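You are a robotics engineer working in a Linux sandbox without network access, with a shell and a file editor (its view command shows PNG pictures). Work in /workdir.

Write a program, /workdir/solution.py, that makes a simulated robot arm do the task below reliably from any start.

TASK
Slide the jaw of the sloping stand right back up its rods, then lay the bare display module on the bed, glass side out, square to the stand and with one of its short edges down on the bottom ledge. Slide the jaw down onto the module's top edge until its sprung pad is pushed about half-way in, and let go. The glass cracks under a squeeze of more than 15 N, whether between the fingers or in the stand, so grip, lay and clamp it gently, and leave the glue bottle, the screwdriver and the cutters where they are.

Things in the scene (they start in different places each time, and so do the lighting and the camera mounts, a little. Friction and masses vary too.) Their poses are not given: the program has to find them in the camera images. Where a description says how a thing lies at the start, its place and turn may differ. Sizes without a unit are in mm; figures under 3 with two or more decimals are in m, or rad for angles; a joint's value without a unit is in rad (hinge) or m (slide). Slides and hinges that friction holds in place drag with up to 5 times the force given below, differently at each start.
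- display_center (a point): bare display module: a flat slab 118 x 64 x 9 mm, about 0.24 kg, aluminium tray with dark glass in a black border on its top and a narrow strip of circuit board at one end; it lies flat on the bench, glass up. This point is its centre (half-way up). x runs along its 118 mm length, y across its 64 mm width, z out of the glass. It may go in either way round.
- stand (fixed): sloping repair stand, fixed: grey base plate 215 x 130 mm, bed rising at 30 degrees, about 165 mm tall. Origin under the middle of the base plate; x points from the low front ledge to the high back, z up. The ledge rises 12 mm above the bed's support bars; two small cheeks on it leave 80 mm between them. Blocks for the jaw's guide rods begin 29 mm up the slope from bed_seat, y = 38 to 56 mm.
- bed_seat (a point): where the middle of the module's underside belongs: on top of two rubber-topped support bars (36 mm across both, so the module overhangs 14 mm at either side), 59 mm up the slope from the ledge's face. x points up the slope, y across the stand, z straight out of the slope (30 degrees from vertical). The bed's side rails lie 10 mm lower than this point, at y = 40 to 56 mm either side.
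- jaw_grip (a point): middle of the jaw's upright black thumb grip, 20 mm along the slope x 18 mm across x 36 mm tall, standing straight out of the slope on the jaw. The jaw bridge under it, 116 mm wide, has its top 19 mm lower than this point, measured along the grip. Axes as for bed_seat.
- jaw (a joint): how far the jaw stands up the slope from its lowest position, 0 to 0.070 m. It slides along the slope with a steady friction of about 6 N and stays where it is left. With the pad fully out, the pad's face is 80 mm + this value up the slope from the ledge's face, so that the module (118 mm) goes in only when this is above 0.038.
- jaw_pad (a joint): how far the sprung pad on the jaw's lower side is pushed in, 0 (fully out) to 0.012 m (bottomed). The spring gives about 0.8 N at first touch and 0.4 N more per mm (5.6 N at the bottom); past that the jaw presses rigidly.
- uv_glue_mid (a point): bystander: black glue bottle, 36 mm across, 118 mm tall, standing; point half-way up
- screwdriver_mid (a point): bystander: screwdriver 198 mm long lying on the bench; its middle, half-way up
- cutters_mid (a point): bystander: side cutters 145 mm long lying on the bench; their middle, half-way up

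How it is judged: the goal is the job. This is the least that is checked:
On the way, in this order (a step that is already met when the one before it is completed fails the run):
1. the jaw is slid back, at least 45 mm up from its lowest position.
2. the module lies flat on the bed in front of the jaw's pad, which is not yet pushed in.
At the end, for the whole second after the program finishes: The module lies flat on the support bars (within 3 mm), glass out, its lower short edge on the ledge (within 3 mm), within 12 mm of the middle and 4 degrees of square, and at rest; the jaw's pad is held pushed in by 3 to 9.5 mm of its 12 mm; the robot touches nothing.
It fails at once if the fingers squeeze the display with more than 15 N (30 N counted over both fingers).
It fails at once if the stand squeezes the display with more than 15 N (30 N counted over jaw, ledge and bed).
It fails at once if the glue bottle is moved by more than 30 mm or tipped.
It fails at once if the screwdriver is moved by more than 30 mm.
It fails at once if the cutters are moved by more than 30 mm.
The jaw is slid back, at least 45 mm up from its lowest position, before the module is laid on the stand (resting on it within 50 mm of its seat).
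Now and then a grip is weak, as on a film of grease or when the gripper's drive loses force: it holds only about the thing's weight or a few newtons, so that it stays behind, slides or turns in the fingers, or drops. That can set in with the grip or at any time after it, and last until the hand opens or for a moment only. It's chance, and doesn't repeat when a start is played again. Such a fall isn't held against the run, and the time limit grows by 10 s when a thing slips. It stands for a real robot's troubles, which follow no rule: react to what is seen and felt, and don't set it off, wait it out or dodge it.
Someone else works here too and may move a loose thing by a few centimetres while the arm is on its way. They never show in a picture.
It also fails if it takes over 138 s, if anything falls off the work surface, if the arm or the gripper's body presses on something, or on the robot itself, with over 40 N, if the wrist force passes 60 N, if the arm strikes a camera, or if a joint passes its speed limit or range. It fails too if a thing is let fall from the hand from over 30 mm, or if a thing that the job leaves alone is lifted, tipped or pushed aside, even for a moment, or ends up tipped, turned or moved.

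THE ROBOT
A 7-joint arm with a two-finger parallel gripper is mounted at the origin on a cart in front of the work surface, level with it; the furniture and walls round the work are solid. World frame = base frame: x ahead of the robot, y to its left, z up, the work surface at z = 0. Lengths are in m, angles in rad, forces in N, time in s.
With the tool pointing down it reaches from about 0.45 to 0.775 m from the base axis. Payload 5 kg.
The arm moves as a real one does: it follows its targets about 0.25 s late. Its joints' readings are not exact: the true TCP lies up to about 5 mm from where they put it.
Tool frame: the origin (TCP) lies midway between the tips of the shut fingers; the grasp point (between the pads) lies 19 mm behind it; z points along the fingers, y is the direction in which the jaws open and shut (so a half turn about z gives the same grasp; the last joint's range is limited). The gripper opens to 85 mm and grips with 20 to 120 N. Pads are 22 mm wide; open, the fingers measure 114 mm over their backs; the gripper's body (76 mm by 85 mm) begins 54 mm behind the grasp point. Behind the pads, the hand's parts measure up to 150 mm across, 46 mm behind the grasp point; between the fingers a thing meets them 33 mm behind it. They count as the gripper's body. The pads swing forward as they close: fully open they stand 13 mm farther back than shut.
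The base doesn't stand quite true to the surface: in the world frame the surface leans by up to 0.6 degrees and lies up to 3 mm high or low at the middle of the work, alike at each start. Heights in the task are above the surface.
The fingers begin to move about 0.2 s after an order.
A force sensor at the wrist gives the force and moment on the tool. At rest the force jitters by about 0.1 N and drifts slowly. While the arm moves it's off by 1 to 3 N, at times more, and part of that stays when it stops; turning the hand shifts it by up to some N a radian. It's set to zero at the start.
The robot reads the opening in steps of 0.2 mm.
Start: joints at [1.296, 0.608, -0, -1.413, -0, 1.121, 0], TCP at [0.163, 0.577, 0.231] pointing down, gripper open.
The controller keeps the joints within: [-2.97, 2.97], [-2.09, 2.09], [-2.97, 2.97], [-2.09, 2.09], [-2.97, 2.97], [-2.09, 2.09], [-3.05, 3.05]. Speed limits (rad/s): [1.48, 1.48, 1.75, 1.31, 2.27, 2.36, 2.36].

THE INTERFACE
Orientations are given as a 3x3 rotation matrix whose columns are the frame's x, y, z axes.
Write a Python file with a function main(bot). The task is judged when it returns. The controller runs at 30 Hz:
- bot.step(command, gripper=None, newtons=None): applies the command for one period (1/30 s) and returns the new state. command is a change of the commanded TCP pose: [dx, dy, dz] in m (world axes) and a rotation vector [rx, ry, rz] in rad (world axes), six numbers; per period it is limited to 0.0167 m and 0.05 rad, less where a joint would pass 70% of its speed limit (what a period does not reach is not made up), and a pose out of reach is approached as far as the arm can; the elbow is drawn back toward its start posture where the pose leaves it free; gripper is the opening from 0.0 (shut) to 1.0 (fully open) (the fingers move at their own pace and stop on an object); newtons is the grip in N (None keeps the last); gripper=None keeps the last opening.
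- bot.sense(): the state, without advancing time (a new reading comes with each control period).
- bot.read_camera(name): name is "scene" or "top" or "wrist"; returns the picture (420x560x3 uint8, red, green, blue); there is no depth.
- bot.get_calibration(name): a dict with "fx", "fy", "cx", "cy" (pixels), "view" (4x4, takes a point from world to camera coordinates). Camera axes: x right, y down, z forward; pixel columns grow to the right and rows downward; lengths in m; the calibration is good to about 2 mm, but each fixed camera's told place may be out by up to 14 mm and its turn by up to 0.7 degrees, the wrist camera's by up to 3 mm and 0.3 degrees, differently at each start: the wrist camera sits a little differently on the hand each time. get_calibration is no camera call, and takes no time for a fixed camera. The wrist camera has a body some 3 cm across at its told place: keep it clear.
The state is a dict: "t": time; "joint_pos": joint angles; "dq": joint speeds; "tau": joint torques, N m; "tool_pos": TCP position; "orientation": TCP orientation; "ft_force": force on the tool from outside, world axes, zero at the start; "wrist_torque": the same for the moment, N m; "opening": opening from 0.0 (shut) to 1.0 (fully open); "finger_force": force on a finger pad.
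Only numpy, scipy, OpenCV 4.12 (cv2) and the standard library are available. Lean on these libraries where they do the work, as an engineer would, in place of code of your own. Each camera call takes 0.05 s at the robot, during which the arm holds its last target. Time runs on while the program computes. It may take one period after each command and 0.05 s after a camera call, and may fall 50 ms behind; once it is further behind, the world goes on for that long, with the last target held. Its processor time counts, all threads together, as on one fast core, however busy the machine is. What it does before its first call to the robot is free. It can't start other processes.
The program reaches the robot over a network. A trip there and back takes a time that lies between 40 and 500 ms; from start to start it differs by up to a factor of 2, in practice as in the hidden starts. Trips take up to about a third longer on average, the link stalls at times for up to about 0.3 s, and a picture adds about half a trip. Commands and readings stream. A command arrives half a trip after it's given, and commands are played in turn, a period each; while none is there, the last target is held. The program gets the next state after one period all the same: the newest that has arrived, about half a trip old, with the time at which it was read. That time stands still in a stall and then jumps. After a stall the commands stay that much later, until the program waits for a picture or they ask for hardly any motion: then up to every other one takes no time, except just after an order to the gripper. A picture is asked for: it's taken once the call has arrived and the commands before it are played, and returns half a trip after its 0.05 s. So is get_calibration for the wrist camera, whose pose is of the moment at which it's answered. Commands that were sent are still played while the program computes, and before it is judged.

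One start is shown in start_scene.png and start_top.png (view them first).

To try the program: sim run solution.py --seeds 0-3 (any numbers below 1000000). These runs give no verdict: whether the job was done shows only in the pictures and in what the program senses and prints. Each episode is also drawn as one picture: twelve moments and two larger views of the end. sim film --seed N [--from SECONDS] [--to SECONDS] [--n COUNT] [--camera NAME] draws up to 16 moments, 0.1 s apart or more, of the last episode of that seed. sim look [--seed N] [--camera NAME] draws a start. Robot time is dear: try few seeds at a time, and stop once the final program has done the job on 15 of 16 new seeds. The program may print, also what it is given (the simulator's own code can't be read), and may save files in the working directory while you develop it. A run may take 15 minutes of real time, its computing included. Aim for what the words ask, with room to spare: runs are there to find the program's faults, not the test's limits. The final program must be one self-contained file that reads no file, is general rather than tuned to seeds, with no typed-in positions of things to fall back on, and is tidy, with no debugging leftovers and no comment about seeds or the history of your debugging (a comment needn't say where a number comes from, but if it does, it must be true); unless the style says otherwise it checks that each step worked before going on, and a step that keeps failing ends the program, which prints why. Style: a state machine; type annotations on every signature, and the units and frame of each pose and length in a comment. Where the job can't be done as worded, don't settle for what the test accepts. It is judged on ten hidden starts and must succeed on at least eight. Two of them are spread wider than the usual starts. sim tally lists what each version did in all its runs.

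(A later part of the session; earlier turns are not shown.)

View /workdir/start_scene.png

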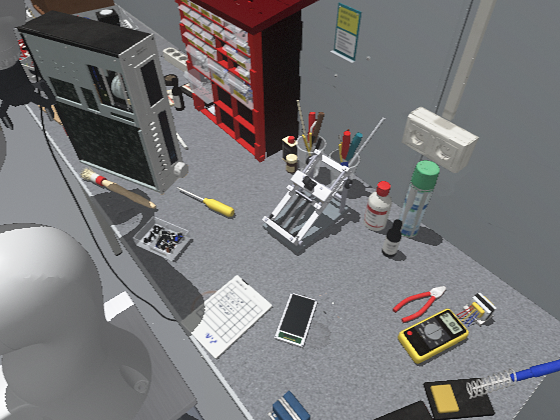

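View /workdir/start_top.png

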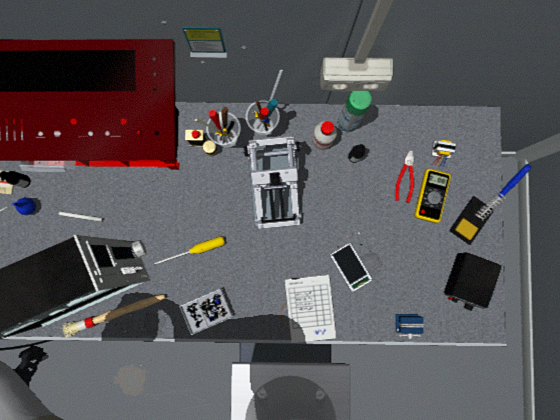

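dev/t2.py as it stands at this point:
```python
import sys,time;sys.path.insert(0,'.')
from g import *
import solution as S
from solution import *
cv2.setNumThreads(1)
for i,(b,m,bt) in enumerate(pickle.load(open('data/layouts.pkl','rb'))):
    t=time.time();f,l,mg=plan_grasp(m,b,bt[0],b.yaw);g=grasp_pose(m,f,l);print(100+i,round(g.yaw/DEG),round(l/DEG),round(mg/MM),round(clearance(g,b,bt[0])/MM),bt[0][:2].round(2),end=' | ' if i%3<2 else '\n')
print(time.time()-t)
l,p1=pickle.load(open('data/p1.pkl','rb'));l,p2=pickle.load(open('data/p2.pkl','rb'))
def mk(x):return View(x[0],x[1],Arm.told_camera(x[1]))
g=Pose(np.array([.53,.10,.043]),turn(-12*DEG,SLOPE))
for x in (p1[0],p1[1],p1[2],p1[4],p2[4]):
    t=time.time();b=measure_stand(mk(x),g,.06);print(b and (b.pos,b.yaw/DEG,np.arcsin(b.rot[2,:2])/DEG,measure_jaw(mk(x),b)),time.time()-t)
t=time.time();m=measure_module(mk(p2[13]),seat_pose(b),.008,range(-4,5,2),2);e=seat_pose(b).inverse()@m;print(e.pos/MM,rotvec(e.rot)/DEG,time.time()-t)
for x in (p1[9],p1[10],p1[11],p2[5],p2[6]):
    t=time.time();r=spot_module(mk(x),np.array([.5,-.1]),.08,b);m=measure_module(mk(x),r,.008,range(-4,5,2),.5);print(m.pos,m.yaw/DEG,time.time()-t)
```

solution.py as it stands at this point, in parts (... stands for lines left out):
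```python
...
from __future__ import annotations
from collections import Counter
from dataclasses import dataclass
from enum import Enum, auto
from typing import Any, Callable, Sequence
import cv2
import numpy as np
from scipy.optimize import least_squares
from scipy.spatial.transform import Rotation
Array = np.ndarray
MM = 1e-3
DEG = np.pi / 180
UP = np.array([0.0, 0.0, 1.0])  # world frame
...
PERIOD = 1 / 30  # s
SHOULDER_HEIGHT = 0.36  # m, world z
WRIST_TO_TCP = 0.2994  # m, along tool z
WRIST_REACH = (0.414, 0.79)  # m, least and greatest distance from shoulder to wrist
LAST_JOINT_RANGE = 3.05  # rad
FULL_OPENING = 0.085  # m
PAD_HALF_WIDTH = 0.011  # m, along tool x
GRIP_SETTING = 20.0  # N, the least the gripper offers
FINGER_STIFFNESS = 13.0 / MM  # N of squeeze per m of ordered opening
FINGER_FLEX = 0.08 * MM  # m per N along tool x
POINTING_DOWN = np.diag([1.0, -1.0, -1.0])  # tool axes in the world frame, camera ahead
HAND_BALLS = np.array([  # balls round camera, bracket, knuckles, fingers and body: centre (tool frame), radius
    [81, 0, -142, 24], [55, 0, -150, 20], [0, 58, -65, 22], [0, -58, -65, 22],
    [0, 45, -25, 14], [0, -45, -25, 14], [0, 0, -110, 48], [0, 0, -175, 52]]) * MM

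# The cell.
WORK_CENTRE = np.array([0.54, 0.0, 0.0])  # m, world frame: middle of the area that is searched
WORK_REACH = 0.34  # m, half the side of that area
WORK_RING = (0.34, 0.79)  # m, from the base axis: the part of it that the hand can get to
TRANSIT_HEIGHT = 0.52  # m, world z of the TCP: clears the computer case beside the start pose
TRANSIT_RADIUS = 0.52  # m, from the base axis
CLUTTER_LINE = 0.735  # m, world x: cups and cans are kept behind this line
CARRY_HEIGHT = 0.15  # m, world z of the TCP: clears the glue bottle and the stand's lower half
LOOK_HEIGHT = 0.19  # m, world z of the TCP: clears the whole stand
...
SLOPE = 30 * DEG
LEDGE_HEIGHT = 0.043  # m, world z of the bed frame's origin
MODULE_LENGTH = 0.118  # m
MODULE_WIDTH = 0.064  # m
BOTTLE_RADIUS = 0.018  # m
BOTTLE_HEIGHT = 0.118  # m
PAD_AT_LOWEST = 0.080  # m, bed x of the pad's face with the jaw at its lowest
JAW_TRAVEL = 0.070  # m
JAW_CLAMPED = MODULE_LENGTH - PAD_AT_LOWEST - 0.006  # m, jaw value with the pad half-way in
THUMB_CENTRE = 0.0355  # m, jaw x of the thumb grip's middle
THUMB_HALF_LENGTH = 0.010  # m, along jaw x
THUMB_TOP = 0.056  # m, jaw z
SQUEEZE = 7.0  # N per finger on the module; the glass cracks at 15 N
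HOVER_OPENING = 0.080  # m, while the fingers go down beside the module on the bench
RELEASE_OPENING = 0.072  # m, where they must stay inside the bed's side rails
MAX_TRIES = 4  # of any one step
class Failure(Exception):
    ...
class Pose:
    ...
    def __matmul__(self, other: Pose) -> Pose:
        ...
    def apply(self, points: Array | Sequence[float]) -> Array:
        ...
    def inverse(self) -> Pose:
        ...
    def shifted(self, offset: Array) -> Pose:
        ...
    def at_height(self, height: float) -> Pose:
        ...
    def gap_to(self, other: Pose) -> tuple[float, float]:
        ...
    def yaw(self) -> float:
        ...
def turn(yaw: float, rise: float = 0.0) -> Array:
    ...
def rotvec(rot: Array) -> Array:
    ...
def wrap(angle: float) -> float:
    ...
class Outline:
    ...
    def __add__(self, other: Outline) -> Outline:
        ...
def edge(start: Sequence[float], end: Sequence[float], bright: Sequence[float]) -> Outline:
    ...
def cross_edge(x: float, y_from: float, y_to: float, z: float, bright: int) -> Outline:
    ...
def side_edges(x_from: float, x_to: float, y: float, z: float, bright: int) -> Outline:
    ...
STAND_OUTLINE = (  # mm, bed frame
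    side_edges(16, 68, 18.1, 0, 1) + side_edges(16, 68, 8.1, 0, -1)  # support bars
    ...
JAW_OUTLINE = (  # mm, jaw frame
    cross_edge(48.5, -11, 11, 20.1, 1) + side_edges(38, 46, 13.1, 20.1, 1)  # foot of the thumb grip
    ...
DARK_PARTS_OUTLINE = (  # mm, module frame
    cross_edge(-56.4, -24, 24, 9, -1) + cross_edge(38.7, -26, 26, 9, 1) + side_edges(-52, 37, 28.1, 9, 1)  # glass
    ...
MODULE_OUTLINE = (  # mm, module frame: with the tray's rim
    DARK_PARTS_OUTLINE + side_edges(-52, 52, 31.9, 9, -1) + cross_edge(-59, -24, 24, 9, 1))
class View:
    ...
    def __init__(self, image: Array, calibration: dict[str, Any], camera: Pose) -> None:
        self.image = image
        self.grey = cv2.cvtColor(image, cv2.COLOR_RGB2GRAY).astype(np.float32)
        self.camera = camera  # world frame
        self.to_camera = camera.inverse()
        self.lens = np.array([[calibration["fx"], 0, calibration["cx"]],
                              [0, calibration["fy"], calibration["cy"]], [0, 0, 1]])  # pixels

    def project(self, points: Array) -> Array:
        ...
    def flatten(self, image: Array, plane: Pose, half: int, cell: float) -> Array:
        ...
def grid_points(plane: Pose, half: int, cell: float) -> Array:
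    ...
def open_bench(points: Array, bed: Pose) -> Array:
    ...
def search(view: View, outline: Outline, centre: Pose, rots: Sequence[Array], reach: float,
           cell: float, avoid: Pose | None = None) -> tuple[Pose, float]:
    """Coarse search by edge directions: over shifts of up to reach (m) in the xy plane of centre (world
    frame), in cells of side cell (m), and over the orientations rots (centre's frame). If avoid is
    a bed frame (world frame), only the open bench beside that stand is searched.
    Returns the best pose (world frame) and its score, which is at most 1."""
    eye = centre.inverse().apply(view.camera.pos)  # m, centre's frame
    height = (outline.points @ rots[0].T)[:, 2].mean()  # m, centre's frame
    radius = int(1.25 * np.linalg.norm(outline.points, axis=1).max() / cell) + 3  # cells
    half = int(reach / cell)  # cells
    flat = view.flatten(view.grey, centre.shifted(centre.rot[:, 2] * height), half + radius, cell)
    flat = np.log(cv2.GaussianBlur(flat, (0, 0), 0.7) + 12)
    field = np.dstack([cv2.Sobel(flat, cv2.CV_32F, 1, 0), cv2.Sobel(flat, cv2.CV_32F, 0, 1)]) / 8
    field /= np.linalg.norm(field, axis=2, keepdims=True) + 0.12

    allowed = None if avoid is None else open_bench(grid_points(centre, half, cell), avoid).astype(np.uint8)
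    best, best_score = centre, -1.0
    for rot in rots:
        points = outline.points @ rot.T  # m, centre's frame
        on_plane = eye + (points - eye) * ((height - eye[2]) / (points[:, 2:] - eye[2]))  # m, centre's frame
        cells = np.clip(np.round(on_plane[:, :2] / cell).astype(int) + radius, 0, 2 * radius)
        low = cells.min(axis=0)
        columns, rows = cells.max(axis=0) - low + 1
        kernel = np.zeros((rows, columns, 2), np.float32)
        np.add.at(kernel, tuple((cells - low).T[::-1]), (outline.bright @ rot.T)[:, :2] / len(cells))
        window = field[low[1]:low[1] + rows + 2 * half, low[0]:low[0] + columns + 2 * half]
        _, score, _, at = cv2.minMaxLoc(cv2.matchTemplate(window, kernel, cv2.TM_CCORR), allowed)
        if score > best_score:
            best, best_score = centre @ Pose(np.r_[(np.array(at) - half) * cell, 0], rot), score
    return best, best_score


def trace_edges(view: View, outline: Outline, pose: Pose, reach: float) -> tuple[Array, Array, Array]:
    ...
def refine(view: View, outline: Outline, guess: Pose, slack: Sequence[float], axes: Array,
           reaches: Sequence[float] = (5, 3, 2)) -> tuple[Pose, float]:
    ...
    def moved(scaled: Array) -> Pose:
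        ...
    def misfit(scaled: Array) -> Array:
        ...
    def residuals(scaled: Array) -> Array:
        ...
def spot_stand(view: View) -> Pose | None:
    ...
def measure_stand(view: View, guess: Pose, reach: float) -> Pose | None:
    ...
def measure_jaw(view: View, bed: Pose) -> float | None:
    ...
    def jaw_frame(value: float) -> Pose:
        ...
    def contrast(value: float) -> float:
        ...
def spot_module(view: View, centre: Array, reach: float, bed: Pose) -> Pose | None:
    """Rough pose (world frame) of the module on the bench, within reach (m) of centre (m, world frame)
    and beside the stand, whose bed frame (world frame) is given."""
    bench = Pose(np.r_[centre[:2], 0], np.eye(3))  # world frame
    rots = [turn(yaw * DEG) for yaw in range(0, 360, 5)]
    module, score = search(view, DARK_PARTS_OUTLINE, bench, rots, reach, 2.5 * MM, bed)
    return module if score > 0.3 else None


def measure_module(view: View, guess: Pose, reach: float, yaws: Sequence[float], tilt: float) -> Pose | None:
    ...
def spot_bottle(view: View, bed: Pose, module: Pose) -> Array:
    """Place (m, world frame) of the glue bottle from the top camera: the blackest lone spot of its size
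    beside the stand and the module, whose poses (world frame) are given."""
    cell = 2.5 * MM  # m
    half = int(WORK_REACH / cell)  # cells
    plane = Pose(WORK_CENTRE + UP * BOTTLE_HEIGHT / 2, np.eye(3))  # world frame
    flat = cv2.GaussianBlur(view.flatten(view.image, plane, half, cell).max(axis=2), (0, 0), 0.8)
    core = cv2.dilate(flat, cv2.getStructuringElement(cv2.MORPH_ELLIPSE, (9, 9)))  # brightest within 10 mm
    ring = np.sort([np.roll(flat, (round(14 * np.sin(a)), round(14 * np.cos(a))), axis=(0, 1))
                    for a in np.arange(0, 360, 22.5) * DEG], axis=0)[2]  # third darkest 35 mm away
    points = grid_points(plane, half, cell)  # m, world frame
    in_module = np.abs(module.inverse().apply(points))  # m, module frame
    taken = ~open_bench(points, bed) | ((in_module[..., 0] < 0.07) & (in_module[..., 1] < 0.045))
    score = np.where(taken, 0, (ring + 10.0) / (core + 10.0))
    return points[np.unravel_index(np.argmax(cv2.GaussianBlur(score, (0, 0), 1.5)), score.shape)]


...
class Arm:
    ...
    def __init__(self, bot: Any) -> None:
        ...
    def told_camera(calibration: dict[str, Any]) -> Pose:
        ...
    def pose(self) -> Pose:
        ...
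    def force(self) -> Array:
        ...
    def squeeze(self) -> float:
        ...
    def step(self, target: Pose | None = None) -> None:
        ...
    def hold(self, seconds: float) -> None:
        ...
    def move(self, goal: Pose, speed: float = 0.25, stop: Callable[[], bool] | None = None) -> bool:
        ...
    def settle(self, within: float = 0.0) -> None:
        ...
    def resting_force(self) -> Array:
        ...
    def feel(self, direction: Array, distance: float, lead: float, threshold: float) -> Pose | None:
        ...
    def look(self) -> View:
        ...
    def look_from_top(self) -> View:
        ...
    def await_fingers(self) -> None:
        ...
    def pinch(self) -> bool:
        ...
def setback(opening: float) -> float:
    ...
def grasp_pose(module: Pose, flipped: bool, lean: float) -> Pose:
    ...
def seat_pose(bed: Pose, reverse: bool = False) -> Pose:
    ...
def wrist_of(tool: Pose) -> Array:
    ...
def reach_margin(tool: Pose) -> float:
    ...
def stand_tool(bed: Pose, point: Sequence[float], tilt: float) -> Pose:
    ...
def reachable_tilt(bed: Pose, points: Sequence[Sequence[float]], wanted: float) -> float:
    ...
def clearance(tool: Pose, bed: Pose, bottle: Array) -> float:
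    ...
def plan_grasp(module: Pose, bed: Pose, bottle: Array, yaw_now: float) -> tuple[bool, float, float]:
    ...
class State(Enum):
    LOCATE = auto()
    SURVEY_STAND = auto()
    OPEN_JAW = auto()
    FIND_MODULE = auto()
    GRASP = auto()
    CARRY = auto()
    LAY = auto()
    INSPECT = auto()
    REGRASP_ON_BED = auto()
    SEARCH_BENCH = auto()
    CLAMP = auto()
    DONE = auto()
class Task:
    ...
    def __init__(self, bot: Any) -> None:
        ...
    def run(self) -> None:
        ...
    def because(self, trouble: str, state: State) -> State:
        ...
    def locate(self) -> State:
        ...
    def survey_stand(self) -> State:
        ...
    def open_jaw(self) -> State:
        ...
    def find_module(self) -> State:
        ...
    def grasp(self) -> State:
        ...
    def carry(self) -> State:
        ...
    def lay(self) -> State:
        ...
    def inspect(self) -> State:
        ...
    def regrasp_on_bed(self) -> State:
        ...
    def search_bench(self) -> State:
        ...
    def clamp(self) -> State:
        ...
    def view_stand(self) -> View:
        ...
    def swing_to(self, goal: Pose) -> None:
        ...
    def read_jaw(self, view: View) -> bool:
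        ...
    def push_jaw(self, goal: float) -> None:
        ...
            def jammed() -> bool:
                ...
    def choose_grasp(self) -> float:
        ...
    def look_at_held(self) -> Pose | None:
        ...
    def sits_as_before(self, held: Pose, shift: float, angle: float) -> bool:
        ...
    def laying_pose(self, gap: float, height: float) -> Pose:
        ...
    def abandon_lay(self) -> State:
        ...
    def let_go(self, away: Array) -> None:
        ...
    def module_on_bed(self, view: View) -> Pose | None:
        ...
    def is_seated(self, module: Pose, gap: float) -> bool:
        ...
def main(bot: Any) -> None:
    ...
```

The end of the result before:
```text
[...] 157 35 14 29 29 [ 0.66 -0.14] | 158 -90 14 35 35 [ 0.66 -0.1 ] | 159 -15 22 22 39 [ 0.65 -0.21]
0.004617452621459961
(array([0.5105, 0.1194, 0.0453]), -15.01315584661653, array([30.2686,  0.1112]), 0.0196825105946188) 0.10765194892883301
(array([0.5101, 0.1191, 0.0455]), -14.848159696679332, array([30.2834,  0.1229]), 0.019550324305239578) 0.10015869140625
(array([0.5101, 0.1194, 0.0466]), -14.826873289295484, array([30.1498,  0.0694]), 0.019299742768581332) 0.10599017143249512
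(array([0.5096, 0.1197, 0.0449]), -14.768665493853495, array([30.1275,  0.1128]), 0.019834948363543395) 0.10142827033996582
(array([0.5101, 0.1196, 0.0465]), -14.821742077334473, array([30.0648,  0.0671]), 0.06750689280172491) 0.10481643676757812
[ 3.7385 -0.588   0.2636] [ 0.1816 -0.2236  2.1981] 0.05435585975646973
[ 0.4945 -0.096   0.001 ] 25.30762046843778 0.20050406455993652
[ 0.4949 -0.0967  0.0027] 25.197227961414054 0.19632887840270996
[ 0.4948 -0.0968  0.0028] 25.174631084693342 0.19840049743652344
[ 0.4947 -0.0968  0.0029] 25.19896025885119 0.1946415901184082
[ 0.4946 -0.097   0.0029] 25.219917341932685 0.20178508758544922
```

```bash
cd /workdir; python3 - <<'E'
s=open('solution.py').read()
s=s.replace("cell: float, avoid: Pose | None = None)","cell: float, allowed: Array | None = None)")
s=s.replace(''' (centre's frame). If avoid is
    a bed frame (world frame), only the open bench beside that stand is searched.
''',''' (centre's frame).
    allowed is an optional 8-bit mask over the shifts.
''')
s=s.replace("    allowed = None if avoid is None else open_bench(grid_points(centre, half, cell), avoid).astype(np.uint8)\n","")
s=s.replace("flat = view.flatten(view.grey, centre","flat = view.flatten(view.white, centre")
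s=s.replace("        self.camera = camera  # world frame\n","        self.white = image.min(axis=2).astype(np.float32)  # coloured things count as dark\n        self.camera = camera  # world frame\n")
s=s.replace('''    module, score = search(view, DARK_PARTS_OUTLINE, bench, rots, reach, 2.5 * MM, bed)
''','''    cell = 2.5 * MM  # m
    half = int(reach / cell)  # cells
    flat = cv2.GaussianBlur(view.flatten(view.grey, bench, half, cell), (0, 0), 1)
    core = cv2.dilate(flat, cv2.getStructuringElement(cv2.MORPH_ELLIPSE, (13, 13)))  # brightest within 15 mm
    allowed = open_bench(grid_points(bench, half, cell), bed) & (core < 0.85 * np.percentile(flat, 75))
    module, score = search(view, DARK_PARTS_OUTLINE, bench, rots, reach, cell, allowed.astype(np.uint8))
''')
s=s.replace("[0, 58, -65, 22], [0, -58, -65, 22]","[0, 56, -65, 20], [0, -56, -65, 20]")
open('solution.py','w').write(s)
E
python3 dev/t1.py | awk 'NR>60||/None/{print} NR<=60{printf "%s %s %s | ",$1,$2,$3}'; python3 dev/t2.py
```

View /workdir/pics/t.png

```text
100 [0.58, 0.51] | 101 [0.57, 0.5] | 102 [0.56, 0.59] | 103 [0.58, 0.55] | 104 [0.58, 0.67] | 105 [0.56, 0.55] | 106 [0.61, 0.63] | 107 [0.65, 0.64] | 108 [0.65, 0.65] | 109 [0.66, 0.62] | 110 [0.64, 0.57] | 111 [0.67, 0.63] | 112 [0.53, 0.67] | 113 [0.57, 0.49] | 114 [0.64, 0.58] | 115 [0.66, 0.6] | 116 [0.61, 0.59] | 117 [0.52, 0.63] | 118 [0.56, 0.54] | 119 [0.58, 0.51] | 120 [0.62, 0.46] | 121 [0.49, 0.52] | 122 [0.56, 0.64] | 123 [0.62, 0.64] | 124 [0.56, 0.54] | 125 [0.53, 0.62] | 126 [0.61, 0.59] | 127 [0.51, 0.65] | 128 [0.65, 0.7] | 129 [0.58, 0.62] | 130 [0.64, 0.48] | 131 [0.58, 0.57] | 132 [0.65, 0.56] | 133 [0.59, 0.63] | 134 [0.61, 0.68] | 135 [0.6, 0.57] | 136 [0.51, 0.47] | 137 [0.65, 0.66] | 138 [0.6, 0.63] | 139 [0.61, 0.6] | 140 [0.59, 0.65] | 141 [0.56, 0.62] | 142 [0.58, 0.55] | 143 [0.53, 0.57] | 144 [0.59, 0.57] | 145 [0.62, 0.5] | 146 [0.49, 0.45] | 147 [0.66, 0.52] | 148 [0.65, 0.59] | 149 [0.61, 0.63] | 150 [0.56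, 0.64] | 151 [0.57, 0.57] | 152 [0.58, 0.67] | 153 [0.62, 0.57] | 154 [0.61, 0.61] | 155 [0.57, 0.65] | 156 [0.5, 0.63] | 157 [0.58, 0.64] | 158 [0.59, 0.63] | 159 [0.52, 0.53] | [0.24] None
[0.13] None
[0.19] None
[0.25] None
[0.24] None
[0.28] None
[0.25] None
[0.32] [0.37 0.3  0.  ]
[0.28] None
[0.27] None
[0.29] None
[0.27] None
[0.25] None
[0.17] None
[0.23] None
100 -175 16 23 64 [ 0.7 -0.1] | 101 0 14 31 31 [ 0.63 -0.12] | 102 30 14 48 48 [ 0.7  -0.15]
103 75 16 18 84 [ 0.64 -0.12] | 104 35 18 29 32 [ 0.68 -0.16] | 105 50 8 22 27 [ 0.7  -0.16]
106 -75 14 34 47 [ 0.65 -0.06] | 107 80 14 59 159 [ 0.69 -0.16] | 108 -15 14 45 68 [ 0.72 -0.16]
109 -35 14 31 127 [ 0.7  -0.14] | 110 115 22 4 4 [ 0.65 -0.12] | 111 25 14 68 95 [ 0.73 -0.16]
112 70 18 28 63 [ 0.7  -0.23] | 113 -10 14 51 51 [ 0.74 -0.15] | 114 100 6 27 27 [ 0.68 -0.14]
115 30 14 33 33 [ 0.66 -0.2 ] | 116 -55 14 66 66 [ 0.68 -0.15] | 117 -175 14 35 73 [ 0.66 -0.2 ]
118 75 14 54 73 [ 0.68 -0.15] | 119 10 14 50 50 [ 0.69 -0.17] | 120 20 4 26 26 [ 0.69 -0.13]
121 -125 22 22 73 [ 0.66 -0.11] | 122 -5 16 30 82 [ 0.74 -0.14] | 123 -10 0 18 18 [ 0.73 -0.2 ]
124 -115 14 52 56 [ 0.68 -0.17] | 125 10 14 82 157 [ 0.72 -0.16] | 126 -15 14 68 80 [ 0.68 -0.14]
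127 10 16 13 13 [ 0.66 -0.13] | 128 90 14 75 84 [ 0.74 -0.11] | 129 -10 18 25 30 [ 0.66 -0.18]
130 -85 14 117 167 [ 0.71 -0.2 ] | 131 75 14 42 42 [ 0.71 -0.19] | 132 -35 14 89 111 [ 0.68 -0.14]
133 20 14 34 34 [ 0.7  -0.14] | 134 -65 18 30 75 [ 0.7 -0.2] | 135 -75 14 75 86 [ 0.72 -0.18]
136 -135 18 28 66 [ 0.74 -0.15] | 137 90 14 63 63 [ 0.68 -0.18] | 138 60 14 53 53 [ 0.73 -0.14]
139 60 18 28 68 [ 0.66 -0.22] | 140 -45 14 76 94 [ 0.68 -0.09] | 141 80 20 23 74 [ 0.65 -0.12]
142 -15 14 33 34 [ 0.68 -0.17] | 143 -5 14 45 45 [ 0.72 -0.2 ] | 144 -55 16 55 99 [ 0.7  -0.17]
145 -15 14 107 136 [ 0.67 -0.08] | 146 -35 14 43 157 [ 0.7  -0.16] | 147 -75 14 87 144 [ 0.69 -0.17]
148 -85 14 65 65 [ 0.71 -0.21] | 149 -125 14 54 77 [ 0.65 -0.05] | 150 -60 18 28 143 [ 0.73 -0.17]
151 -150 14 81 96 [ 0.68 -0.18] | 152 -60 14 42 110 [ 0.66 -0.14] | 153 135 16 29 29 [ 0.65 -0.13]
154 -165 14 44 77 [ 0.7  -0.12] | 155 60 16 27 48 [ 0.69 -0.15] | 156 45 22 18 117 [ 0.66 -0.14]
157 35 14 29 29 [ 0.66 -0.14] | 158 -90 14 38 38 [ 0.66 -0.1 ] | 159 -15 22 22 39 [ 0.65 -0.21]
0.005124092102050781
(array([0.5105, 0.1194, 0.0453]), -15.01315584661653, array([30.2686,  0.1112]), 0.0196825105946188) 0.11739087104797363
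(array([0.5101, 0.1191, 0.0455]), -14.848159696679332, array([30.2834,  0.1229]), 0.019550324305239578) 0.10931205749511719
(array([0.5101, 0.1194, 0.0466]), -14.826873289295484, array([30.1498,  0.0694]), 0.019299742768581332) 0.11781096458435059
(array([0.5096, 0.1197, 0.0449]), -14.768665493853495, array([30.1275,  0.1128]), 0.019834948363543395) 0.11109781265258789
(array([0.5101, 0.1196, 0.0465]), -14.821742077334473, array([30.0648,  0.0671]), 0.06750689280172491) 0.11893677711486816
[ 3.7388 -0.5881  0.2645] [ 0.1812 -0.2235  2.1982] 0.05997657775878906
[ 0.4945 -0.096   0.001 ] 25.30762046843778 0.20522165298461914
[ 0.4949 -0.0967  0.0027] 25.197227961414054 0.2019503116607666
[ 0.4948 -0.0968  0.0028] 25.17475803058989 0.19671416282653809
[ 0.4947 -0.0968  0.0029] 25.198734780496896 0.19744277000427246
[ 0.4946 -0.097   0.0029] 25.219623999614868 0.20131921768188477
```

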